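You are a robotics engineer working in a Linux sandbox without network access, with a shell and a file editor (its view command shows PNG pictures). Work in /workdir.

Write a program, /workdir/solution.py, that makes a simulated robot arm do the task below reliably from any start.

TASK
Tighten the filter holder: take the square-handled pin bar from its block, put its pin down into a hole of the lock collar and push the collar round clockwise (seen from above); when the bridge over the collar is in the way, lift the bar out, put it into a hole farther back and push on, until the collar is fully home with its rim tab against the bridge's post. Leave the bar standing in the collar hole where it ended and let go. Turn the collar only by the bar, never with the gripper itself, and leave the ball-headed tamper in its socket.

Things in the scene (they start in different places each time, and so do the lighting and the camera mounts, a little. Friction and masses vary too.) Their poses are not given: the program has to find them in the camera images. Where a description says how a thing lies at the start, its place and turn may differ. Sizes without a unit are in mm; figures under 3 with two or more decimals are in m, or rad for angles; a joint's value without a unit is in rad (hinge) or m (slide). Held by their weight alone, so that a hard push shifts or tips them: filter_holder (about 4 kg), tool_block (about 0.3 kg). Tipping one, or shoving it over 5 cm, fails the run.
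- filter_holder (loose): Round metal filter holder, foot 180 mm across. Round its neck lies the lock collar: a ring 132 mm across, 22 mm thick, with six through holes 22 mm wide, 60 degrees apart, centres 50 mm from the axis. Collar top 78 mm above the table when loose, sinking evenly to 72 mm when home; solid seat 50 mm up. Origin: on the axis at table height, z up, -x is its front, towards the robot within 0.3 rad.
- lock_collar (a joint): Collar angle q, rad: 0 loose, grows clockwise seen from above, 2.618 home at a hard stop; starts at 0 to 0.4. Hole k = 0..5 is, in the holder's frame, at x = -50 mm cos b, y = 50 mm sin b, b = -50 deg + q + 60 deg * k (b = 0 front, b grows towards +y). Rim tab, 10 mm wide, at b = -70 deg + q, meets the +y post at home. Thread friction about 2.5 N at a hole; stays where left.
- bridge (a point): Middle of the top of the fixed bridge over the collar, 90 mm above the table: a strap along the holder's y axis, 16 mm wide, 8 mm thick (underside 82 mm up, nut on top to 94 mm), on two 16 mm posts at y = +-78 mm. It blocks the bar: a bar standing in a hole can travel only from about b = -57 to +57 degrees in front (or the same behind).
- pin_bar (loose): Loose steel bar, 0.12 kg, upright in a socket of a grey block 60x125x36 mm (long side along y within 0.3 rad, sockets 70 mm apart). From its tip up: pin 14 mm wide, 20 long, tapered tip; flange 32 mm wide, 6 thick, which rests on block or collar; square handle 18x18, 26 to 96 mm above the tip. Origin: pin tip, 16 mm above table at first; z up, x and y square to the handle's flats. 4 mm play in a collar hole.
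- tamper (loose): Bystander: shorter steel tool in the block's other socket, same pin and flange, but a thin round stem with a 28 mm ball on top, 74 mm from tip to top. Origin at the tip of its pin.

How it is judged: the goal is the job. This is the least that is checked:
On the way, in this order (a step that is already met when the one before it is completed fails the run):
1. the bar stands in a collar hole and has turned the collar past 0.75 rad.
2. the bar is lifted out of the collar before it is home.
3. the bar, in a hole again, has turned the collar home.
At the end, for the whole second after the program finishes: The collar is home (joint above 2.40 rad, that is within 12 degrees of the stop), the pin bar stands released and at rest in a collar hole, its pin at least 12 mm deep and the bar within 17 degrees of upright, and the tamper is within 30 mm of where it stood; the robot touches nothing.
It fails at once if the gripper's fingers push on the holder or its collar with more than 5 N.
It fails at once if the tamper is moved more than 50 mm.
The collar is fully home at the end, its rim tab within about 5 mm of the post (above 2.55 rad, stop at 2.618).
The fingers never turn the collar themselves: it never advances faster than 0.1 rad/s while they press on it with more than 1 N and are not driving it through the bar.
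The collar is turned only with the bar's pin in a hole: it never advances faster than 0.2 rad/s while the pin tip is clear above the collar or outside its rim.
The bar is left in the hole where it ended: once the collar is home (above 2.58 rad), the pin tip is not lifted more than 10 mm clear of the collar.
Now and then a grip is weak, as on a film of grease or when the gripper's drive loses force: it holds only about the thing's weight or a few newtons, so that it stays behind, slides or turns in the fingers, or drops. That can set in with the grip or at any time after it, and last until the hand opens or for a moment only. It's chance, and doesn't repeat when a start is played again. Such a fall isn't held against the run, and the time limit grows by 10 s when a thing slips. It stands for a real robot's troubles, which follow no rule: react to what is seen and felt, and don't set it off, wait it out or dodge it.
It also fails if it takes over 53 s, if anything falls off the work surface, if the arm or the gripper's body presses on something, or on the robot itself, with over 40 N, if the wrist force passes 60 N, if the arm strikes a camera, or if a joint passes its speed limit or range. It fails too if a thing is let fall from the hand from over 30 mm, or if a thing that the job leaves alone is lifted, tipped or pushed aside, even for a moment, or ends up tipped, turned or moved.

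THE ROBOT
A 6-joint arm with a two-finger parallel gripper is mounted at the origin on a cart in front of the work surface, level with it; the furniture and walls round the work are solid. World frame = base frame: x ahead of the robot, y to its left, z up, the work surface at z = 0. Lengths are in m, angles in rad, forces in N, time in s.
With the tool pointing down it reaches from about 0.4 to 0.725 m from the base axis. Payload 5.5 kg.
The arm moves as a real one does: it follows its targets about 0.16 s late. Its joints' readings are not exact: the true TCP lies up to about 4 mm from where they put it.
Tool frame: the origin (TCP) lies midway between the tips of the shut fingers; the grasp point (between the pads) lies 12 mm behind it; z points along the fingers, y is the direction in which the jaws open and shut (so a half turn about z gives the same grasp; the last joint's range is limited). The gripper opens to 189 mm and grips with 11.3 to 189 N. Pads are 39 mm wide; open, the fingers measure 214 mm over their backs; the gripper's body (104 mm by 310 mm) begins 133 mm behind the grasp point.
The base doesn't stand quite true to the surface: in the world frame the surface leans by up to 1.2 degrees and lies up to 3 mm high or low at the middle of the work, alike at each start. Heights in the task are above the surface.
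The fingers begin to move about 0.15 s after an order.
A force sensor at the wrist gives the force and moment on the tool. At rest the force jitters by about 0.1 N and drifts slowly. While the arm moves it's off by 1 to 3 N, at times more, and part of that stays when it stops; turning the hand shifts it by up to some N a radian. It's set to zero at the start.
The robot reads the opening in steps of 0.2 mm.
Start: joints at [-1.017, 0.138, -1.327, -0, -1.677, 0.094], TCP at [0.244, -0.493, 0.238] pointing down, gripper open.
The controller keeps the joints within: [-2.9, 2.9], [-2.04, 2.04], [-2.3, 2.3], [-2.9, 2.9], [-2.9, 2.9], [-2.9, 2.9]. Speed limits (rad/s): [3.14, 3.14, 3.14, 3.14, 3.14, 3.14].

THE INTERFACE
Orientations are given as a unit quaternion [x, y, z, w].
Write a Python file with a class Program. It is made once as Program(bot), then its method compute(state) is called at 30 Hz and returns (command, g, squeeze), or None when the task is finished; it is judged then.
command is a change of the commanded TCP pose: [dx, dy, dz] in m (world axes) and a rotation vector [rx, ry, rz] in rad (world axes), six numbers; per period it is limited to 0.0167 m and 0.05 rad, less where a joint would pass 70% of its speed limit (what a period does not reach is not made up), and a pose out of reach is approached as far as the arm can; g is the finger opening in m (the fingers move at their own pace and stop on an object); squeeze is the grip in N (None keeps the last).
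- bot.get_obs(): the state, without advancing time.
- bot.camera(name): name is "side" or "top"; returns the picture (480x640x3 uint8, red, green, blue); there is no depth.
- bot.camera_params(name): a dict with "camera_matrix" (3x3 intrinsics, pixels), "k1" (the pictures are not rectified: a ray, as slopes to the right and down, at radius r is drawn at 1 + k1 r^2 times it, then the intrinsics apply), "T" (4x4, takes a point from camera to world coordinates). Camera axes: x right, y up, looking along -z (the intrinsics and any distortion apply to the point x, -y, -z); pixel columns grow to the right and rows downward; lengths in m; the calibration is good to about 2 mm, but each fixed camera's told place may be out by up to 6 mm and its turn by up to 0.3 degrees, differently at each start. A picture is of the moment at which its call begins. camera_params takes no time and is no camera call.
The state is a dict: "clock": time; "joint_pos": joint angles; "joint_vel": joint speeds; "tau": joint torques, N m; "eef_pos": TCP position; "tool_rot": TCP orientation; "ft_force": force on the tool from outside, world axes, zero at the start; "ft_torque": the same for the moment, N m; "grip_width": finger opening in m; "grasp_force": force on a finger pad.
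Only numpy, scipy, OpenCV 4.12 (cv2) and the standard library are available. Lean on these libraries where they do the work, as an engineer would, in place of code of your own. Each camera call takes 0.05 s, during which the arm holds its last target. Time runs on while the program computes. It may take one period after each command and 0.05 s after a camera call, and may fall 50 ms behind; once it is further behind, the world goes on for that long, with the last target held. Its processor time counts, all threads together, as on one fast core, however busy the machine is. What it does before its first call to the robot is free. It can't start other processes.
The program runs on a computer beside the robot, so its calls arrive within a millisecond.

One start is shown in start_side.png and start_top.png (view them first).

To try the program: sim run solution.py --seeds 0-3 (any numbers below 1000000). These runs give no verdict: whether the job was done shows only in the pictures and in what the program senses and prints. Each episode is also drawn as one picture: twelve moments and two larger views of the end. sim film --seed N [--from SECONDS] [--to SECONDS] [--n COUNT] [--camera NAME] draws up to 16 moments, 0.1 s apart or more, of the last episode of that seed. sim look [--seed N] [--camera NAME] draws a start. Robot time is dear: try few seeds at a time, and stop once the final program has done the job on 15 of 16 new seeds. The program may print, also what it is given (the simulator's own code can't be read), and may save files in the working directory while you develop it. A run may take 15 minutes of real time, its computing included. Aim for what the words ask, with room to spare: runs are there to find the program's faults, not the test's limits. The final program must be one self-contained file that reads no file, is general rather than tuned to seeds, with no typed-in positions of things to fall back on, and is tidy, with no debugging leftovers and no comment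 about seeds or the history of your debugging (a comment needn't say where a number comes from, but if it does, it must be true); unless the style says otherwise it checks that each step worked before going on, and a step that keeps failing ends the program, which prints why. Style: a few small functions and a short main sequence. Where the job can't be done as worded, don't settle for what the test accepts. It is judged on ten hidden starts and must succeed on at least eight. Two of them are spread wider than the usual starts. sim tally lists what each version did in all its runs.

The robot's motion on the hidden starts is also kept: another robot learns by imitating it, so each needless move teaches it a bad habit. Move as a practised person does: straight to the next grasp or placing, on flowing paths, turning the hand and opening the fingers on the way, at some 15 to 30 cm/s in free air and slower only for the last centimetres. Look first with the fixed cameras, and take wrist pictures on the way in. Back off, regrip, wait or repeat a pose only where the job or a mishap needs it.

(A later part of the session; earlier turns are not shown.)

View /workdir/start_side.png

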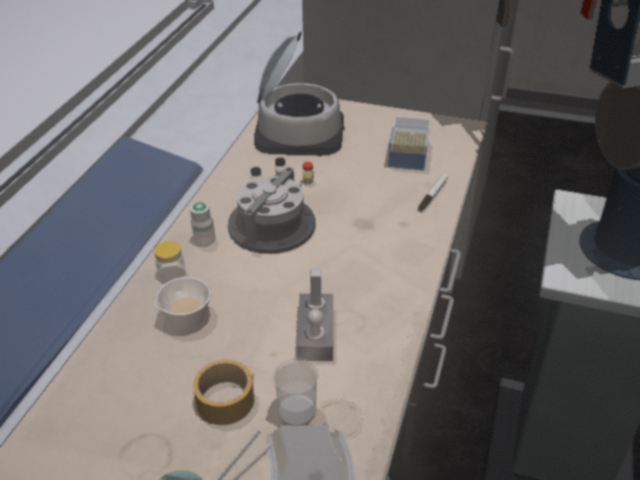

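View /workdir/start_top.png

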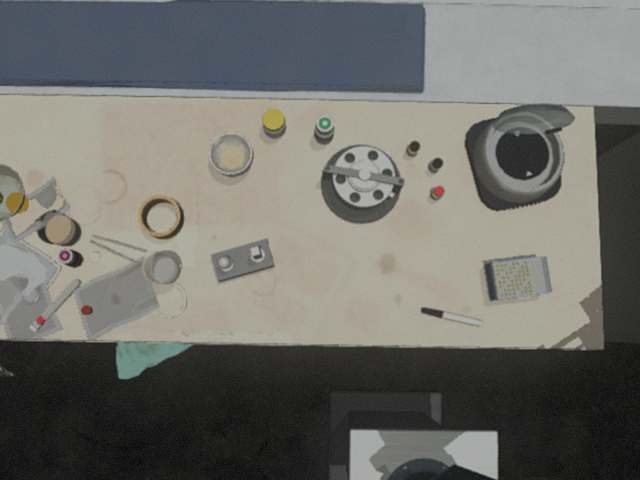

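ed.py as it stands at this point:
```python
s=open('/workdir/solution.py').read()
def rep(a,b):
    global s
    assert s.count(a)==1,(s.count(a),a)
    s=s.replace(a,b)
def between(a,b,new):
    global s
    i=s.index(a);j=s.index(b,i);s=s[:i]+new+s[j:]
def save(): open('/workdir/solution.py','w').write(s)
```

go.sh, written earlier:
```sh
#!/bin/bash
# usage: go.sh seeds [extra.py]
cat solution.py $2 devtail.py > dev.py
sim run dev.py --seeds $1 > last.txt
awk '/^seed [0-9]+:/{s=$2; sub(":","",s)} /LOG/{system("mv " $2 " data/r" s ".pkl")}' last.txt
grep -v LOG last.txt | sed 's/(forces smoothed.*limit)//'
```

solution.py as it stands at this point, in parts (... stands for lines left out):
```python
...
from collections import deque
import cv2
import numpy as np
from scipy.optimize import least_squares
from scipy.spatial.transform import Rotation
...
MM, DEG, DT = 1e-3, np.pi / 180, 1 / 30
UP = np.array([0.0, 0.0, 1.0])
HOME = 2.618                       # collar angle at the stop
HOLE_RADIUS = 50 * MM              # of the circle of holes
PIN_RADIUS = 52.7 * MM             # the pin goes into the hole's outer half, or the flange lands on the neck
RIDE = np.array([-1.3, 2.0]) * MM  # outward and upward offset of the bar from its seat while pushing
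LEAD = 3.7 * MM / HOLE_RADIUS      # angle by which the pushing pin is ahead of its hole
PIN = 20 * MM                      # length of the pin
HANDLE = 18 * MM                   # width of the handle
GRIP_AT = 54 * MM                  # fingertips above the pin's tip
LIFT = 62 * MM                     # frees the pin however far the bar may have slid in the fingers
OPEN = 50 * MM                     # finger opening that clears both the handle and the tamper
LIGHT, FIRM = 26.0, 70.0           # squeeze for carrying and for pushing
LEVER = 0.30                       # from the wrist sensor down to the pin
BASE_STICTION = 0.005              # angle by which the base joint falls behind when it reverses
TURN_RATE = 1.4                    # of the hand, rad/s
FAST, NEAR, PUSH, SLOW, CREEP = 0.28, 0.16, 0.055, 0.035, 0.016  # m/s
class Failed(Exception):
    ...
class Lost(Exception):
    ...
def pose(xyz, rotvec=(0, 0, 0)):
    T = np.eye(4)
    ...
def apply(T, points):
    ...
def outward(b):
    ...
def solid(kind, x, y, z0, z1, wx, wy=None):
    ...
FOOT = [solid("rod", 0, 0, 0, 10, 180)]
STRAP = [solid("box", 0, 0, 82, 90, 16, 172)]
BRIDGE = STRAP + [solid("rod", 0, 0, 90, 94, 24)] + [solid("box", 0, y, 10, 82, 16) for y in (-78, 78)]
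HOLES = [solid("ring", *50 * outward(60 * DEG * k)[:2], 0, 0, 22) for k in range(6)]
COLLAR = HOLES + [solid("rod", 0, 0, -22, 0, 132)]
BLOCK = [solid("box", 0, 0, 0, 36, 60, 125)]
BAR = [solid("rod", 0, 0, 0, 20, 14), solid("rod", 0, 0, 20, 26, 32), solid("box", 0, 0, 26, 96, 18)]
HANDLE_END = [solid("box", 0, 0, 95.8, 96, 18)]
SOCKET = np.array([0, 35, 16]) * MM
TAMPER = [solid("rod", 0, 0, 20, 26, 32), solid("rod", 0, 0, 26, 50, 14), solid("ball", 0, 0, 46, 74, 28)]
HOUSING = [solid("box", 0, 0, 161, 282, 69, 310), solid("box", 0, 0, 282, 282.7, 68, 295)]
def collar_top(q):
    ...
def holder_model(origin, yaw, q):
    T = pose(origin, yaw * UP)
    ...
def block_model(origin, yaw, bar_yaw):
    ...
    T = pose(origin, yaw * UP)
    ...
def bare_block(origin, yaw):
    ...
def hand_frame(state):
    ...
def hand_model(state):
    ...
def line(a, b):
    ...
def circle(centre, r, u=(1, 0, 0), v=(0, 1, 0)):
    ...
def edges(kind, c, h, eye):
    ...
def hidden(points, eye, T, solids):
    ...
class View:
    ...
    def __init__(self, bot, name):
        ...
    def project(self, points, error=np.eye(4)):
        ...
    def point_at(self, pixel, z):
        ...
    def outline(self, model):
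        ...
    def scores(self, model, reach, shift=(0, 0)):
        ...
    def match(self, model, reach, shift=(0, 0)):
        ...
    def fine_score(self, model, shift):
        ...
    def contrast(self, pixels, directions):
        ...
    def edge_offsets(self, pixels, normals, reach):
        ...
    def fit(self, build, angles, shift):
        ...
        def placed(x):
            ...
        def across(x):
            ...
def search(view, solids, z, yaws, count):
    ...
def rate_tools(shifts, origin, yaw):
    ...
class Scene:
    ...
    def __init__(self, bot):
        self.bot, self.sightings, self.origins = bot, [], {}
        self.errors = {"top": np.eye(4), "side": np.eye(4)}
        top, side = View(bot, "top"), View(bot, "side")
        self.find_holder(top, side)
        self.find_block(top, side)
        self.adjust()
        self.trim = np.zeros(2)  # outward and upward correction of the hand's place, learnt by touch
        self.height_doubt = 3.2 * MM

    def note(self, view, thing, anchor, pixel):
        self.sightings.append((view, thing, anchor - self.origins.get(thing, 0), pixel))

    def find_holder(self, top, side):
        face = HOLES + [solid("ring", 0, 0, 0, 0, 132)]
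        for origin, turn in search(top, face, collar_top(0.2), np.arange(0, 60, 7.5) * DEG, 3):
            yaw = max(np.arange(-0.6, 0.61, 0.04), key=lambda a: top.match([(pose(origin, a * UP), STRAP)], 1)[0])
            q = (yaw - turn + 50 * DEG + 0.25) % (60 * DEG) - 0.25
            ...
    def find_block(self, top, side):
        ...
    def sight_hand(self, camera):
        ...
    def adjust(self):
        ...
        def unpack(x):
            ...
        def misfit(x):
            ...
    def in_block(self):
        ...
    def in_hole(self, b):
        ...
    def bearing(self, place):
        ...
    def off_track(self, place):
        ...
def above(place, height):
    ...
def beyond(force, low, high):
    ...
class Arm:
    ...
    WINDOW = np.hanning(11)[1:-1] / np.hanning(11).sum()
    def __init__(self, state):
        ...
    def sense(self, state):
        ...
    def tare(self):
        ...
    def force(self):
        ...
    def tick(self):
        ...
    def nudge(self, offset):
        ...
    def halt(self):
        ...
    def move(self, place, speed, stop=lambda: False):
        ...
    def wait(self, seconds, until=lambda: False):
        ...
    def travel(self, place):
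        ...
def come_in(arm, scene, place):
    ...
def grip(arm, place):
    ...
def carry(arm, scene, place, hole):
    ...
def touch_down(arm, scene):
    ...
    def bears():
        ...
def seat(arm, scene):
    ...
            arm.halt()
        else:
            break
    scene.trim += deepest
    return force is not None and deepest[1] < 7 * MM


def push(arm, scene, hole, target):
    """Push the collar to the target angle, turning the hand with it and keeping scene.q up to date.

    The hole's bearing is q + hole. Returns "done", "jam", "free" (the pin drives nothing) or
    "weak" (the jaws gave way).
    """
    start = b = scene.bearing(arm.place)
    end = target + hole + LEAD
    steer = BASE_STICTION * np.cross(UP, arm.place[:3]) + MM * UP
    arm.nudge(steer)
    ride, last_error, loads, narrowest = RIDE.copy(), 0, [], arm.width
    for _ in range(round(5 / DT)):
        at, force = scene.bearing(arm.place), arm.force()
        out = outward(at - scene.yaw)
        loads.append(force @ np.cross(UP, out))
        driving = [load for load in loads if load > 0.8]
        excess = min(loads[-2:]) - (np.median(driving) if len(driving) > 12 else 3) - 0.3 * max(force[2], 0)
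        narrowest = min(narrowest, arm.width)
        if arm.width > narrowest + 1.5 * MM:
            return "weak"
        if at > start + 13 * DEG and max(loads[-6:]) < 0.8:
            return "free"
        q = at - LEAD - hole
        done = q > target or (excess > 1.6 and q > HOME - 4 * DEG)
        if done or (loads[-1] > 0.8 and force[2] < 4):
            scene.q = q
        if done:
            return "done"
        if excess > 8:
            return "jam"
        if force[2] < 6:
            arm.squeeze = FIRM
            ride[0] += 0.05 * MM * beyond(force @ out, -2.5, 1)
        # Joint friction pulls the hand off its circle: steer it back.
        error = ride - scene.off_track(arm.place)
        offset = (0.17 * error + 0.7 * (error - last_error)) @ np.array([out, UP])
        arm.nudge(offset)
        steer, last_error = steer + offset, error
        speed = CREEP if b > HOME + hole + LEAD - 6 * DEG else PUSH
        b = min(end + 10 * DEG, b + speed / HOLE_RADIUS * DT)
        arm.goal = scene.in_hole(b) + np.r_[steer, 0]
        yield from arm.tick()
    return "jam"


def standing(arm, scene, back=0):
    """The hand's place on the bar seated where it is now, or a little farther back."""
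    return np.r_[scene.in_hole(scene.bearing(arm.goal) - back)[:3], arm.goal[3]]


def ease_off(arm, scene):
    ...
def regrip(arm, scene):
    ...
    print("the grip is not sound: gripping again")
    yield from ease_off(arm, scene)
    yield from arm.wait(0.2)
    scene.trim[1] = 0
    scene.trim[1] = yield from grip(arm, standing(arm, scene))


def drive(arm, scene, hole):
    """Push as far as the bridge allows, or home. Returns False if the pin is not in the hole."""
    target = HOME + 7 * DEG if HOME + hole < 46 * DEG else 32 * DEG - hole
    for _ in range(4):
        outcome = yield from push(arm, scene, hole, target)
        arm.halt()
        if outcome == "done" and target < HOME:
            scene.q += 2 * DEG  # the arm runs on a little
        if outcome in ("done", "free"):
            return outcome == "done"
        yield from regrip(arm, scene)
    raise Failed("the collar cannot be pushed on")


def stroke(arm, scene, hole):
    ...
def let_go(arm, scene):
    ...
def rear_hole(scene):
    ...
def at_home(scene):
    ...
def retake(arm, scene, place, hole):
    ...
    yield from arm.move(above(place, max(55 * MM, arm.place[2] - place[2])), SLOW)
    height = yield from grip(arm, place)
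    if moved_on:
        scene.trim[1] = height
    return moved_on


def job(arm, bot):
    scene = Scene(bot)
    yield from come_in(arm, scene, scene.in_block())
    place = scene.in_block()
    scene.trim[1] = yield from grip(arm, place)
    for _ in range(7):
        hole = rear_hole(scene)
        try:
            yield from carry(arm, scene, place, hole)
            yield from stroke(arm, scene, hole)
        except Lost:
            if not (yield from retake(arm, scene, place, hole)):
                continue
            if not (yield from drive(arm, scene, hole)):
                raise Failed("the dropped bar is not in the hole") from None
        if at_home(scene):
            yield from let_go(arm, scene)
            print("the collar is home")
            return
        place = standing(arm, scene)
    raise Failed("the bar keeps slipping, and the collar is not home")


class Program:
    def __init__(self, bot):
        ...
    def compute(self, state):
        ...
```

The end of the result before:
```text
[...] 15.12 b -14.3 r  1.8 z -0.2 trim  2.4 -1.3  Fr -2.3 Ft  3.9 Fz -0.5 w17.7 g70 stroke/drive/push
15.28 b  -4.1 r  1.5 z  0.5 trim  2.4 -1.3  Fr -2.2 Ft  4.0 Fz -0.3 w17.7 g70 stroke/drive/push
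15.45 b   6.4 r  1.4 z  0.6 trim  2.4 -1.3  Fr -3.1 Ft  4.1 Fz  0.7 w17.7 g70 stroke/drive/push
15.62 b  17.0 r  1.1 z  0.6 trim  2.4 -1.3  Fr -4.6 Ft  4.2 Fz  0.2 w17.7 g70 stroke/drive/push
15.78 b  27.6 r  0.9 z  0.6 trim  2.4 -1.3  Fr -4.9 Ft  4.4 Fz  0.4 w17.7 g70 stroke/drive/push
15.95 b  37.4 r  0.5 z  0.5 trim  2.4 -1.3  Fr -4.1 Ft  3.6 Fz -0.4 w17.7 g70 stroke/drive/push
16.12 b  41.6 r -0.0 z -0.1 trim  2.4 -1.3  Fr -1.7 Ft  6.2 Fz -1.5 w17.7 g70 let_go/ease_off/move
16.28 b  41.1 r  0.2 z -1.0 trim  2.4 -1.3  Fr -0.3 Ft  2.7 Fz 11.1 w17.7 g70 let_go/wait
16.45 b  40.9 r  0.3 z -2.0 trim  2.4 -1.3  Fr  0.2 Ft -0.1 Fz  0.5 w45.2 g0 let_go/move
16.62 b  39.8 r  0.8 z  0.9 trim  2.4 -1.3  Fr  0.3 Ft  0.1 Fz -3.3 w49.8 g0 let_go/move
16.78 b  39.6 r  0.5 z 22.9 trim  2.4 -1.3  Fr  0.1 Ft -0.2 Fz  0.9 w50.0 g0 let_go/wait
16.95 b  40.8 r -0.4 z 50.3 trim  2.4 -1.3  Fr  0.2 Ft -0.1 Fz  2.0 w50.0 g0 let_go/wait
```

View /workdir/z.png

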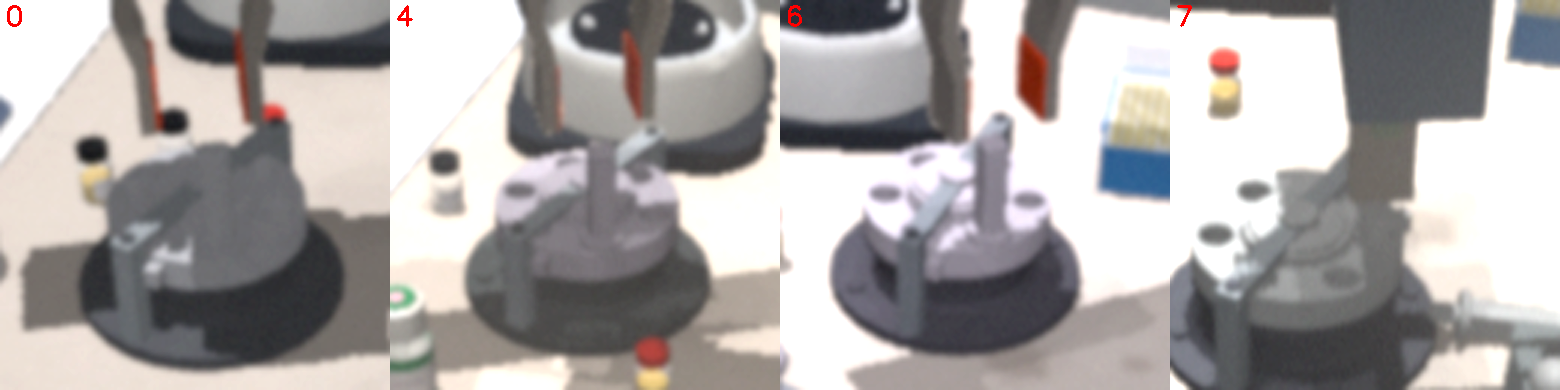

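```bash
cd /workdir; python3 - <<'E'
from ed import *
between('def push(arm','def standing(','''def push(arm, scene, hole, target):
    """Push the collar to the target angle or its stop, keeping scene.q up to date.

    The hole's bearing is q + hole. Returns "done", "jam", "free" (the pin drives nothing) or
    "weak" (the jaws gave way).
    """
    start, loads, narrowest = scene.bearing(arm.place), [], arm.width
    for command in go_round(arm, scene, target + hole + LEAD + 10 * DEG, HOME + hole + LEAD - 6 * DEG):
        yield command
        at, force = scene.bearing(arm.place), arm.force()
        loads.append(force @ np.cross(UP, outward(at - scene.yaw)))
        driving = [load for load in loads if load > 0.8]
        excess = min(loads[-2:]) - (np.median(driving) if len(driving) > 12 else 3) - 0.3 * max(force[2], 0)
        narrowest = min(narrowest, arm.width)
        if arm.width > narrowest + 1.5 * MM:
            return "weak"
        if at > start + 13 * DEG and max(loads[-6:]) < 0.8:
            return "free"
        q = at - LEAD - hole
        done = q > target or (excess > 1.6 and q > HOME - 4 * DEG)
        if done or (loads[-1] > 0.8 and force[2] < 4):
            scene.q = q
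        if done:
            return "done"
        if excess > 8:
            break
    return "jam"


''')
rep('def push(arm','''def go_round(arm, scene, end, creep_from):
    """Move round the holder's axis towards bearing end for up to 5 s, turning the hand on the way.

    Joint friction pulls the hand off its circle, so it is steered back; but it gives way to side
    loads, which could shift the holder.
    """
    b, ride, last_error = scene.bearing(arm.place), RIDE.copy(), 0
    steer = BASE_STICTION * np.cross(UP, arm.place[:3]) + MM * UP
    arm.nudge(steer)
    for _ in range(round(5 / DT)):
        out, force = outward(scene.bearing(arm.place) - scene.yaw), arm.force()
        if force[2] < 6:
            arm.squeeze = FIRM
            ride[0] += 0.05 * MM * beyond(force @ out, -2.5, 1)
        error = ride - scene.off_track(arm.place)
        offset = (0.17 * error + 0.7 * (error - last_error)) @ np.array([out, UP])
        arm.nudge(offset)
        steer, last_error = steer + offset, error
        b = min(end, b + (CREEP if b > creep_from else PUSH) / HOLE_RADIUS * DT)
        arm.goal = scene.in_hole(b) + np.r_[steer, 0]
        yield from arm.tick()


def push(arm''')
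rep('''        self.height_doubt = 3.2 * MM
''','''        self.height_doubt = 3.2 * MM  # a flange that bears higher than this is not taken as seated
''')
rep('''    def note(self, view, thing, anchor, pixel):
''','''    def note(self, view, thing, anchor, pixel):
        """Record that a point of a thing (or of the hand, which has no unknown origin) is seen at a pixel."""
''')
rep('''def drive(arm, scene, hole):
    """Push as far as the bridge allows, or home. Returns False if the pin is not in the hole."""
''','''def drive(arm, scene, hole):
    """Push until the bridge is near, or home. Returns False if the pin is not in the hole."""
    # The last target lies past home, so that the stop itself ends that push.
''')
rep('''def job(arm, bot):
''','''def job(arm, bot):
    """The main sequence; two rounds of the loop do it unless the bar slips."""
''')
save()
E
awk 'length>120' solution.py; wc -l solution.py; python3 -m pyflakes solution.py 2>/dev/null
sim run solution.py --seeds 100-107
cat > films.py <<'E'
import cv2,sys,glob,numpy as np,os
r=[]
for s in sys.argv[1:]:
    f=max(glob.glob(f'pics/film_*_{s}.png'),key=os.path.getmtime);im=cv2.imread(f)[675:,600:][100:360,170:410]
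    im=cv2.convertScaleAbs(cv2.resize(im,None,fx=2,fy=2,interpolation=cv2.INTER_CUBIC),alpha=1.4);cv2.putText(im,s,(5,25),0,.9,(0,0,255),2);r.append(im)
while len(r)%4:r.append(r[0]*0)
cv2.imwrite('z.png',np.vstack([np.hstack(r[i:i+4]) for i in range(0,len(r),4)]))
E
python3 films.py $(seq 100 107)
```

View /workdir/z.png

```text
764 solution.py
seed 100: ran (17.45 s, 0.42 s of it while the program computed)
  peaks (forces smoothed over 0.04 s; joint_speed as a share of its limit): {'wrist_N': 15.36, 'joint_speed': 0.48}
  printed:
    the collar is home
seed 101: ran (22.2 s, 0.63 s of it while the program computed)
  peaks (forces smoothed over 0.04 s; joint_speed as a share of its limit): {'wrist_N': 15.58, 'joint_speed': 0.49}
  printed:
    the grip is not sound: gripping again
    the collar is home
seed 102: ran (18.24 s, 0.61 s of it while the program computed)
  peaks (forces smoothed over 0.04 s; joint_speed as a share of its limit): {'wrist_N': 15.2, 'joint_speed': 0.5}
  printed:
    the collar is home
seed 103: ran (17.23 s, 0.57 s of it while the program computed)
  peaks (forces smoothed over 0.04 s; joint_speed as a share of its limit): {'wrist_N': 12.98, 'joint_speed': 0.54}
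  printed:
    the collar is home
seed 104: ran (18.06 s, 0.59 s of it while the program computed)
  peaks (forces smoothed over 0.04 s; joint_speed as a share of its limit): {'wrist_N': 16.32, 'joint_speed': 0.47}
  printed:
    the collar is home
seed 105: ran (16.99 s, 0.59 s of it while the program computed)
  peaks (forces smoothed over 0.04 s; joint_speed as a share of its limit): {'wrist_N': 14.76, 'joint_speed': 0.49}
  printed:
    the collar is home
seed 106: ran (17.24 s, 0.61 s of it while the program computed)
  peaks (forces smoothed over 0.04 s; joint_speed as a share of its limit): {'wrist_N': 11.3, 'joint_speed': 0.49}
  printed:
    the collar is home
seed 107: ran (18.52 s, 0.58 s of it while the program computed)
  peaks (forces smoothed over 0.04 s; joint_speed as a share of its limit): {'wrist_N': 18.72, 'joint_speed': 0.48}
  printed:
    the collar is home
seed 100 drawn, picture: /workdir/pics/film_50_100.png
seed 101 drawn, picture: /workdir/pics/film_50_101.png
seed 102 drawn, picture: /workdir/pics/film_50_102.png
seed 103 drawn, picture: /workdir/pics/film_50_103.png
seed 104 drawn, picture: /workdir/pics/film_50_104.png
seed 105 drawn, picture: /workdir/pics/film_50_105.png
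seed 106 drawn, picture: /workdir/pics/film_50_106.png
seed 107 drawn, picture: /workdir/pics/film_50_107.png
8 run
```

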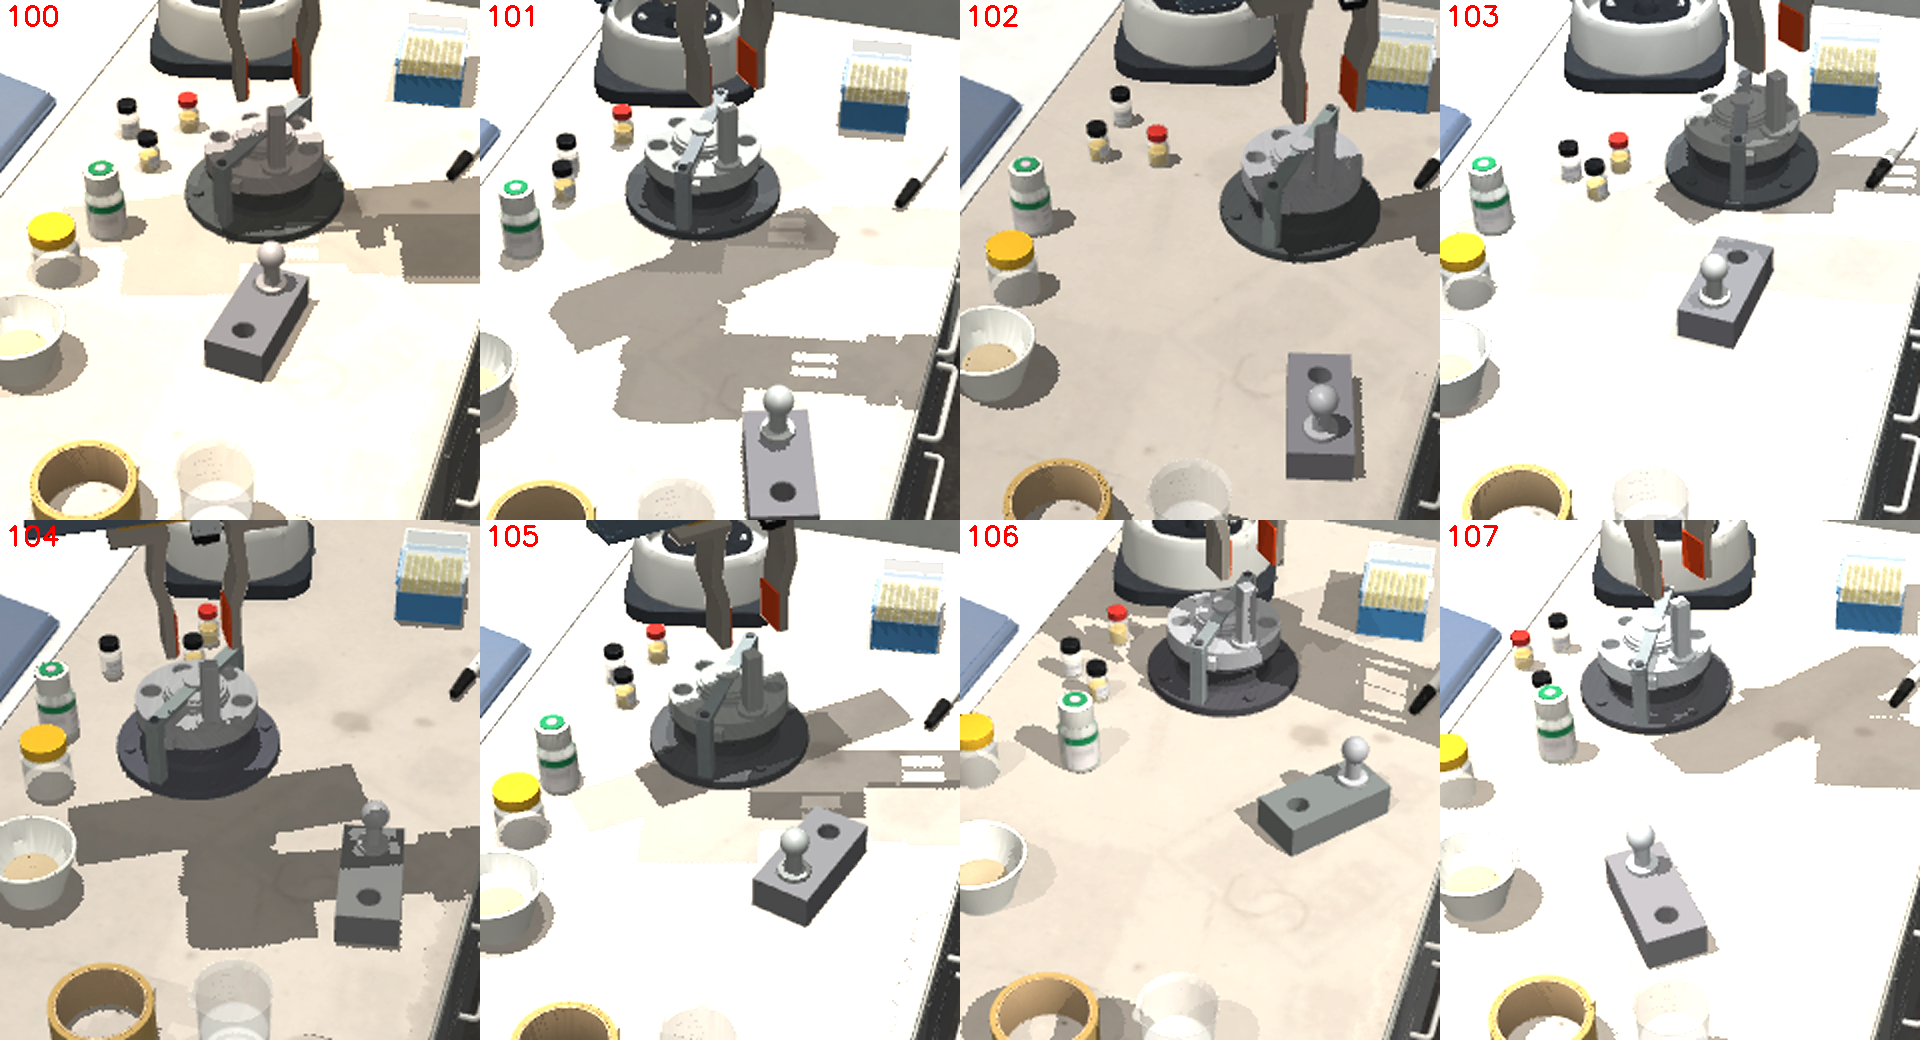

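```bash
cd /workdir; sim run solution.py --seeds 108-115 | grep -v drawn | sed 's/(forces smoothed.*limit)//'; python3 films.py $(seq 108 115); cp z.png z1.png
python3 - <<'E'
import cv2,glob,os,numpy as np
r=[]
for s in range(100,116):
    f=max(glob.glob(f'pics/film_*_{s}.png'),key=os.path.getmtime);im=cv2.imread(f)[675:,600:]
    red=(im[...,2].astype(int)>1.9*im[...,1].astype(int)+20)&(im[...,0]<40);red[:,:200]=0;red[200:]=0
    n,l,st,c=cv2.connectedComponentsWithStats(red.astype(np.uint8));k=1+st[1:,3].argmax();x,y=int(c[k][0])-22,st[k,1]+st[k,3]+30
    im=cv2.convertScaleAbs(cv2.resize(im[y-42:y+42,x-48:x+48],None,fx=5,fy=5,interpolation=cv2.INTER_CUBIC),alpha=1.4);cv2.putText(im,str(s),(5,25),0,.9,(0,0,255),2);r.append(im)
cv2.imwrite('z.png',np.vstack([np.hstack(r[i:i+4]) for i in range(0,16,4)]))
E
```

View /workdir/z1.png

View /workdir/z.png

```text
seed 108: ran (17.08 s, 0.62 s of it while the program computed)
  peaks : {'wrist_N': 16.39, 'joint_speed': 0.48}
  printed:
    the collar is home
seed 109: ran (18.77 s, 0.61 s of it while the program computed)
  peaks : {'wrist_N': 13.56, 'joint_speed': 0.48}
  printed:
    the collar is home
seed 110: ran (17.63 s, 0.6 s of it while the program computed)
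  peaks : {'wrist_N': 14.44, 'joint_speed': 0.48}
  printed:
    the collar is home
seed 111: ran (18.6 s, 0.6 s of it while the program computed)
  peaks : {'wrist_N': 14.72, 'joint_speed': 0.54}
  printed:
    the collar is home
seed 112: ran (16.31 s, 0.61 s of it while the program computed)
  peaks : {'wrist_N': 15.89, 'joint_speed': 0.48}
  printed:
    the collar is home
seed 113: ran (17.13 s, 0.6 s of it while the program computed)
  peaks : {'wrist_N': 14.41, 'joint_speed': 0.5}
  printed:
    the collar is home
seed 114: ran (17.38 s, 0.62 s of it while the program computed)
  peaks : {'wrist_N': 13.8, 'joint_speed': 0.56}
  printed:
    the collar is home
seed 115: ran (17.08 s, 0.58 s of it while the program computed)
  peaks : {'wrist_N': 12.33, 'joint_speed': 0.5}
  printed:
    the collar is home
8 run
```

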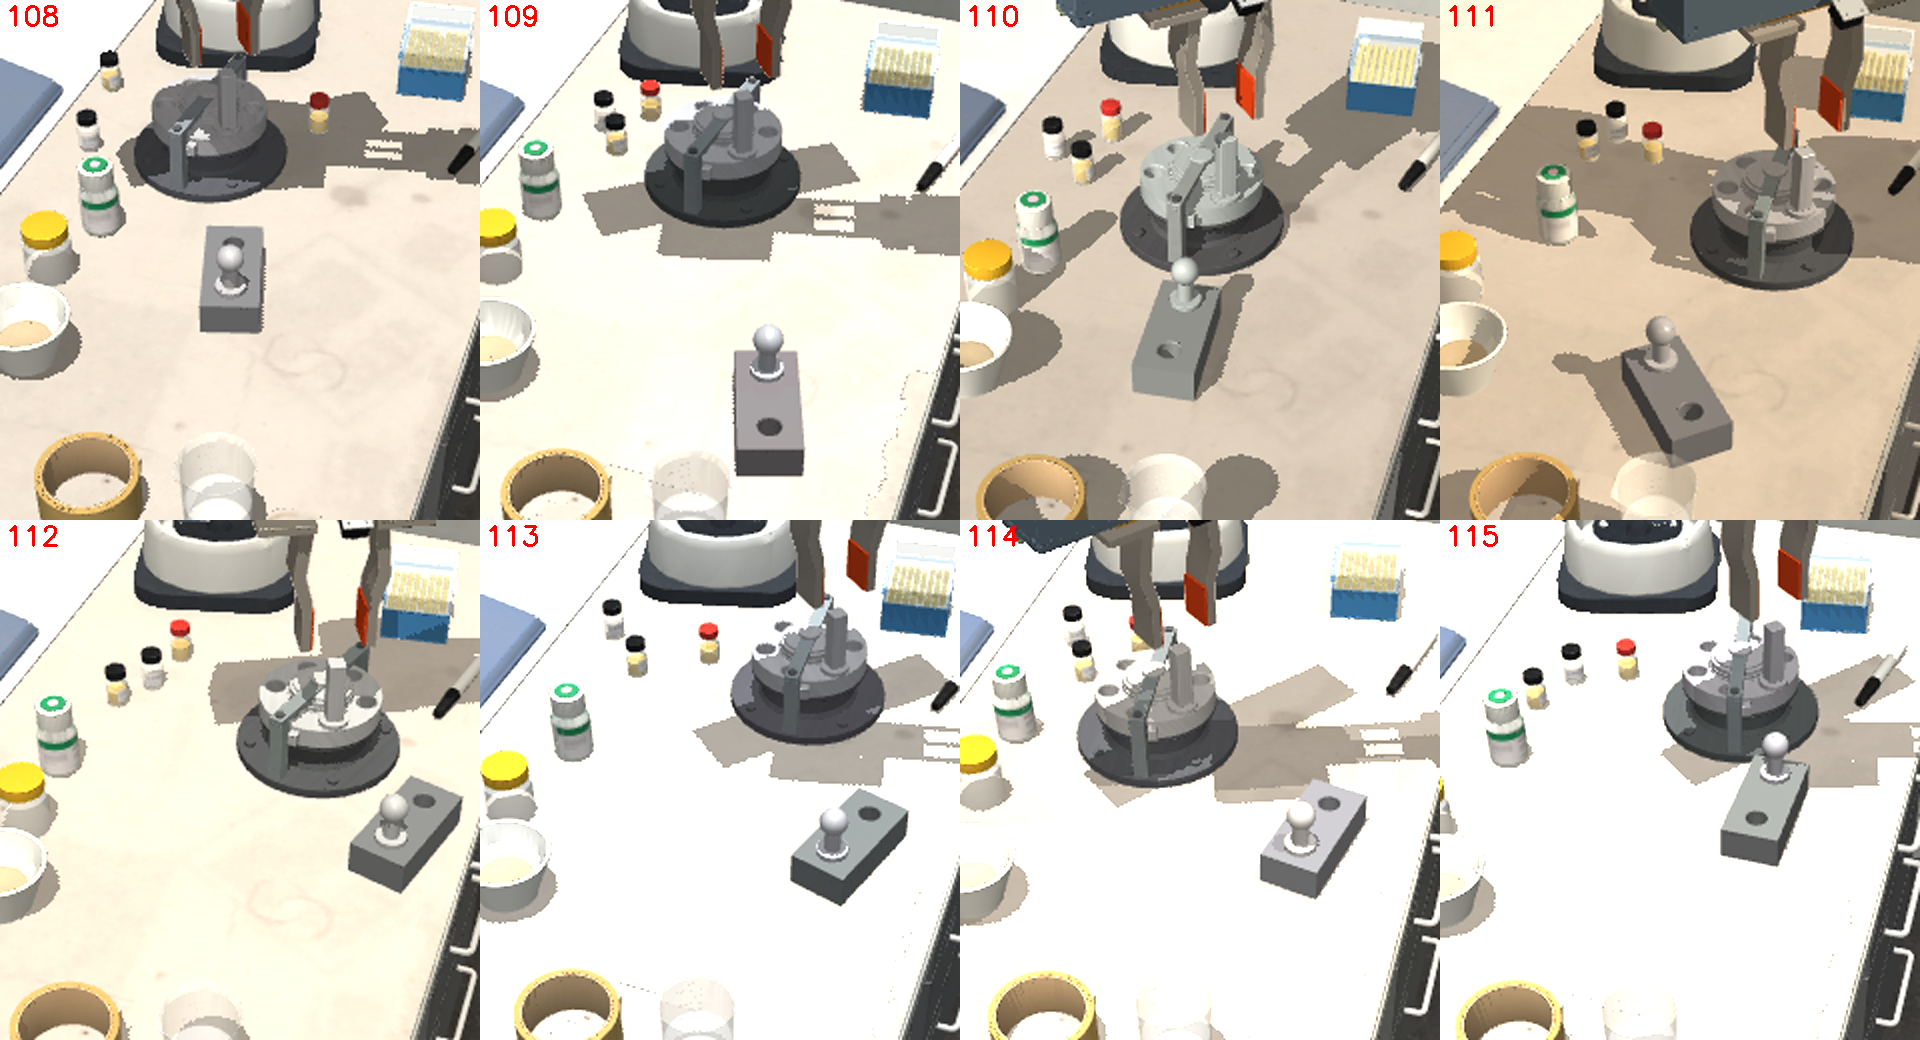

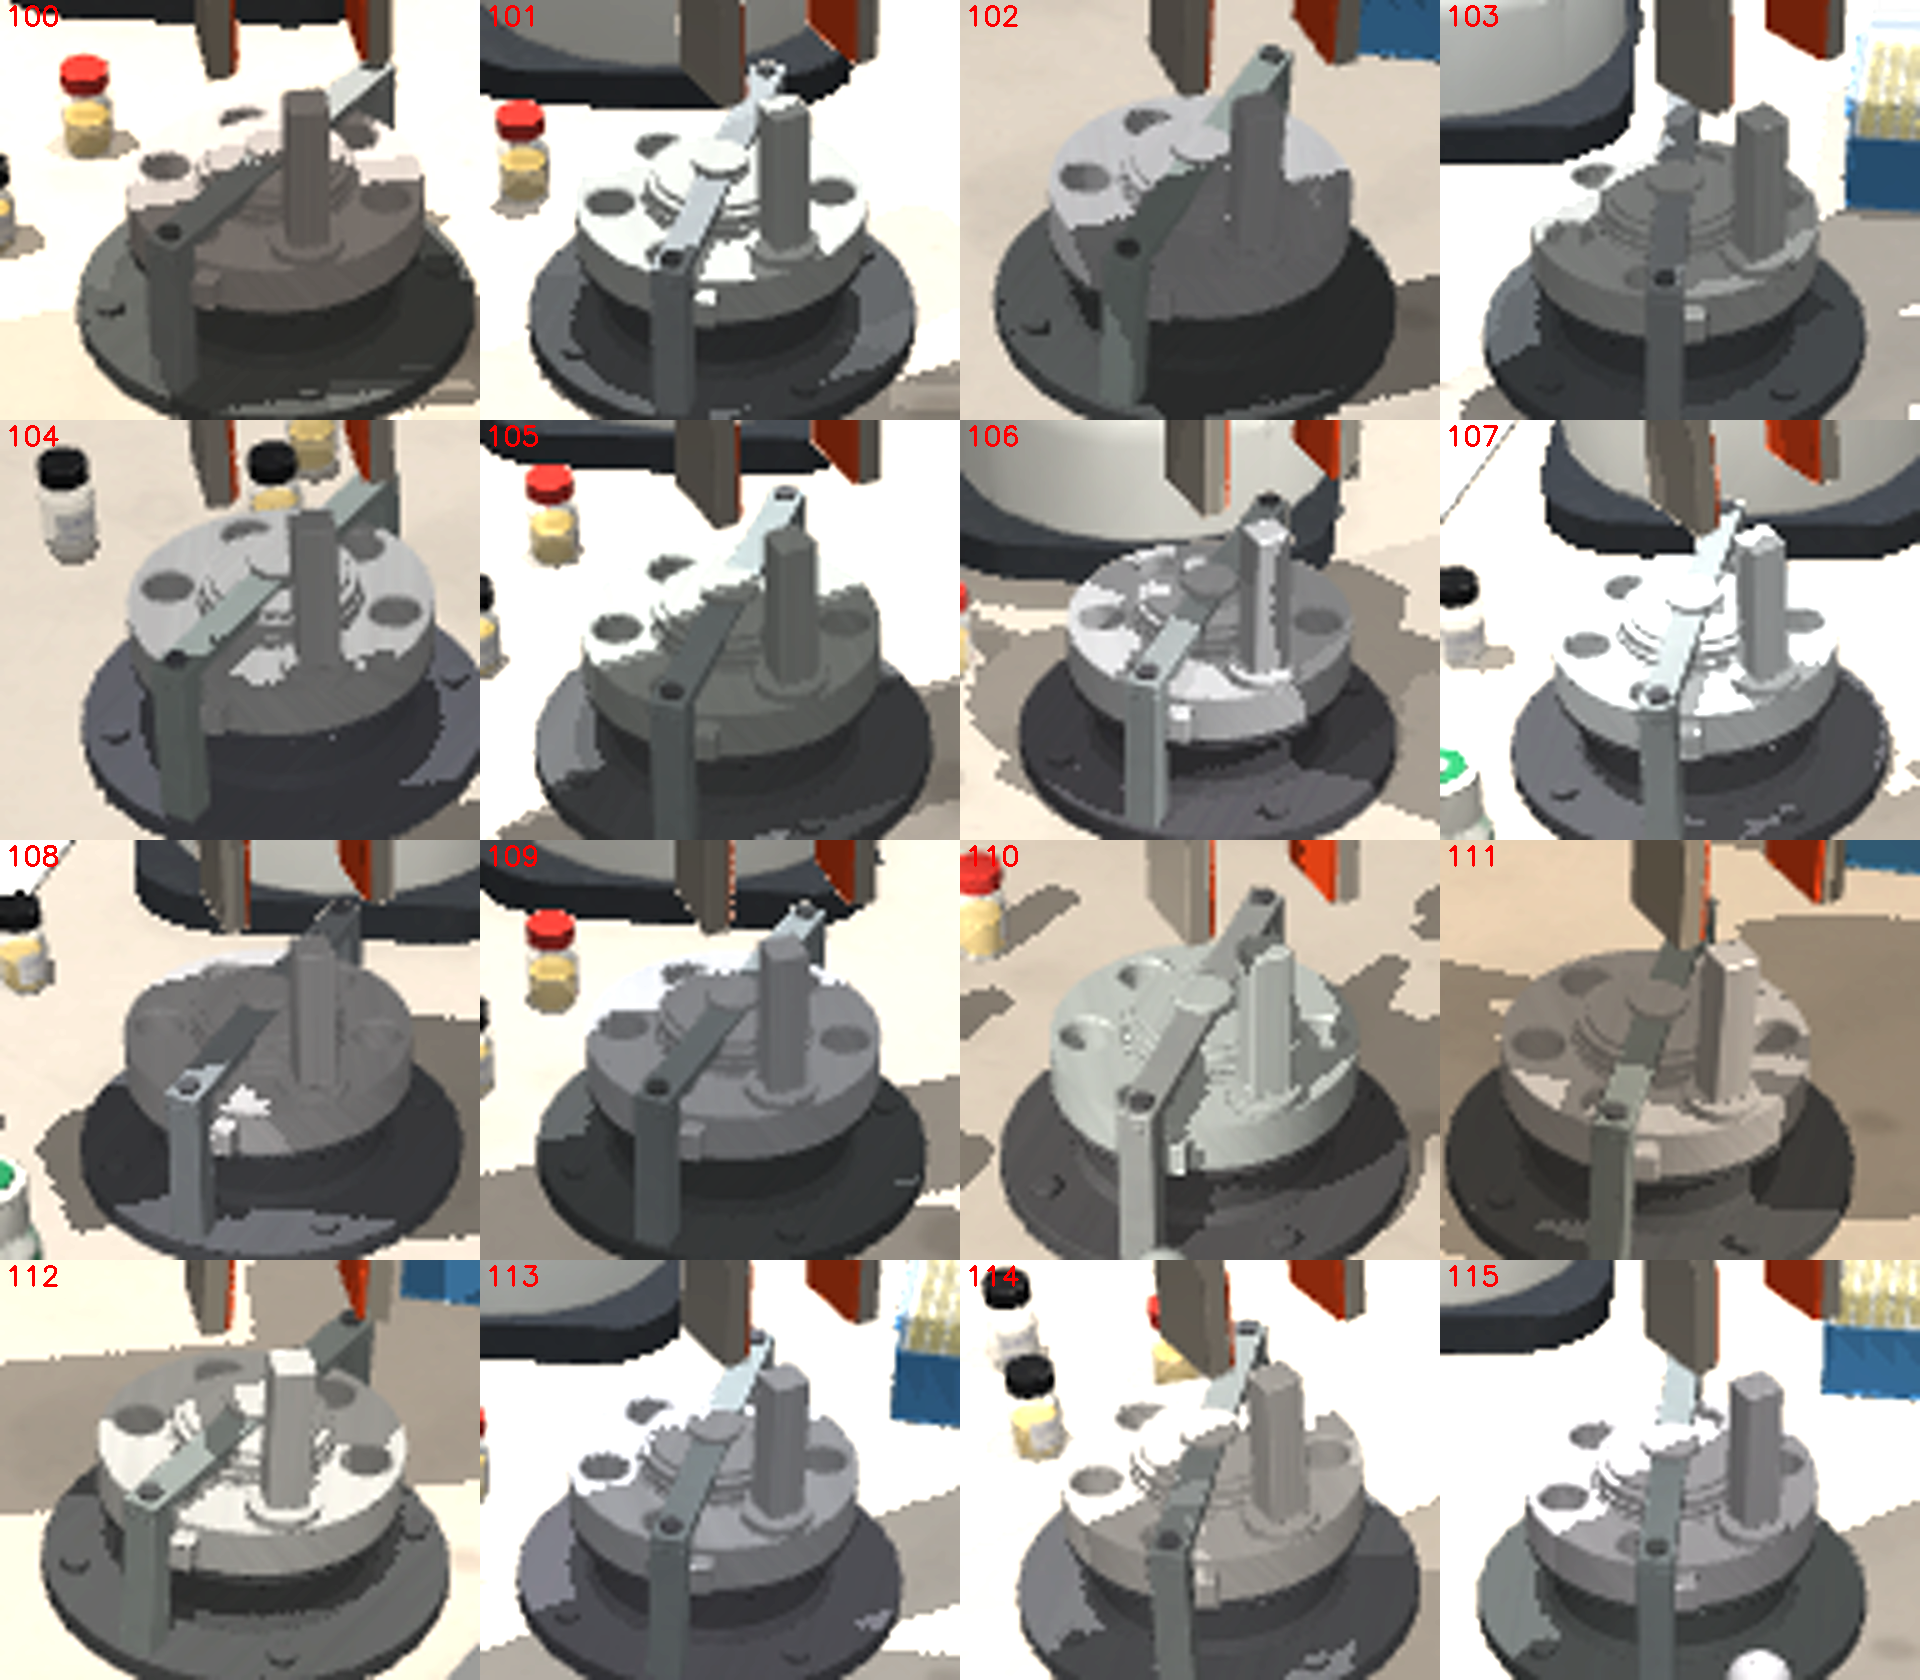

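```bash
cd /workdir; grep -n "print\|open(\|seed\|import" solution.py; sim tally | tail -40; mkdir -p dev && mv $(ls *.py | grep -v '^solution.py$') go.sh last.txt z.png z1.png data dev/; rm -rf __pycache__; ls
```

```text
6:from collections import deque
8:import cv2
9:import numpy as np
10:from scipy.optimize import least_squares
11:from scipy.spatial.transform import Rotation
644:    print("the grip is not sound: gripping again")
680:        print("the pin missed the hole")
718:    print("the bar slipped out of the fingers: gripping it again")
745:            print("the collar is home")
761:            print("giving up:", reason)
763:            print("giving up: the bar is out of the fingers")
version 1, capture.py: 4 runs, on seeds 0-3; peak wrist force 0 N, highest fall 0 mm, largest shift of a thing to be left alone 0 mm
version 2, explore.py: 1 runs, on seeds 3; peak wrist force 18 N, highest fall 0 mm, largest shift of a thing to be left alone 2 mm
version 3, dev.py: 2 runs, on seeds 0-1; peak wrist force 42 N, highest fall 56 mm, largest shift of a thing to be left alone 0 mm
version 4, dev.py: 4 runs, on seeds 0-3; peak wrist force 23 N, highest fall 0 mm, largest shift of a thing to be left alone 1 mm
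version 5, dev.py: 4 runs, on seeds 1-4; peak wrist force 16 N, highest fall 0 mm, largest shift of a thing to be left alone 2 mm
version 6, dev.py: 6 runs, on seeds 5-10; peak wrist force 18 N, highest fall 0 mm, largest shift of a thing to be left alone 1 mm
version 7, dev.py: 4 runs, on seeds 0-2,4; peak wrist force 34 N, highest fall 12 mm, largest shift of a thing to be left alone 2 mm
version 8, dev.py: 5 runs, on seeds 0,2,5-7; peak wrist force 32 N, highest fall 29 mm, largest shift of a thing to be left alone 0 mm
version 9, dev.py: 8 runs, on seeds 11-18; peak wrist force 16 N, highest fall 0 mm, largest shift of a thing to be left alone 2 mm
version 10, dev.py: 4 runs, on seeds 0,4,6-7; peak wrist force 19 N, highest fall 48 mm, largest shift of a thing to be left alone 3 mm
version 11, solution.py as it stands: 16 runs, on seeds 100-115; peak wrist force 19 N, highest fall 0 mm, largest shift of a thing to be left alone 2 mm
dev
pics
solution.py
start_side.png
start_top.png
```

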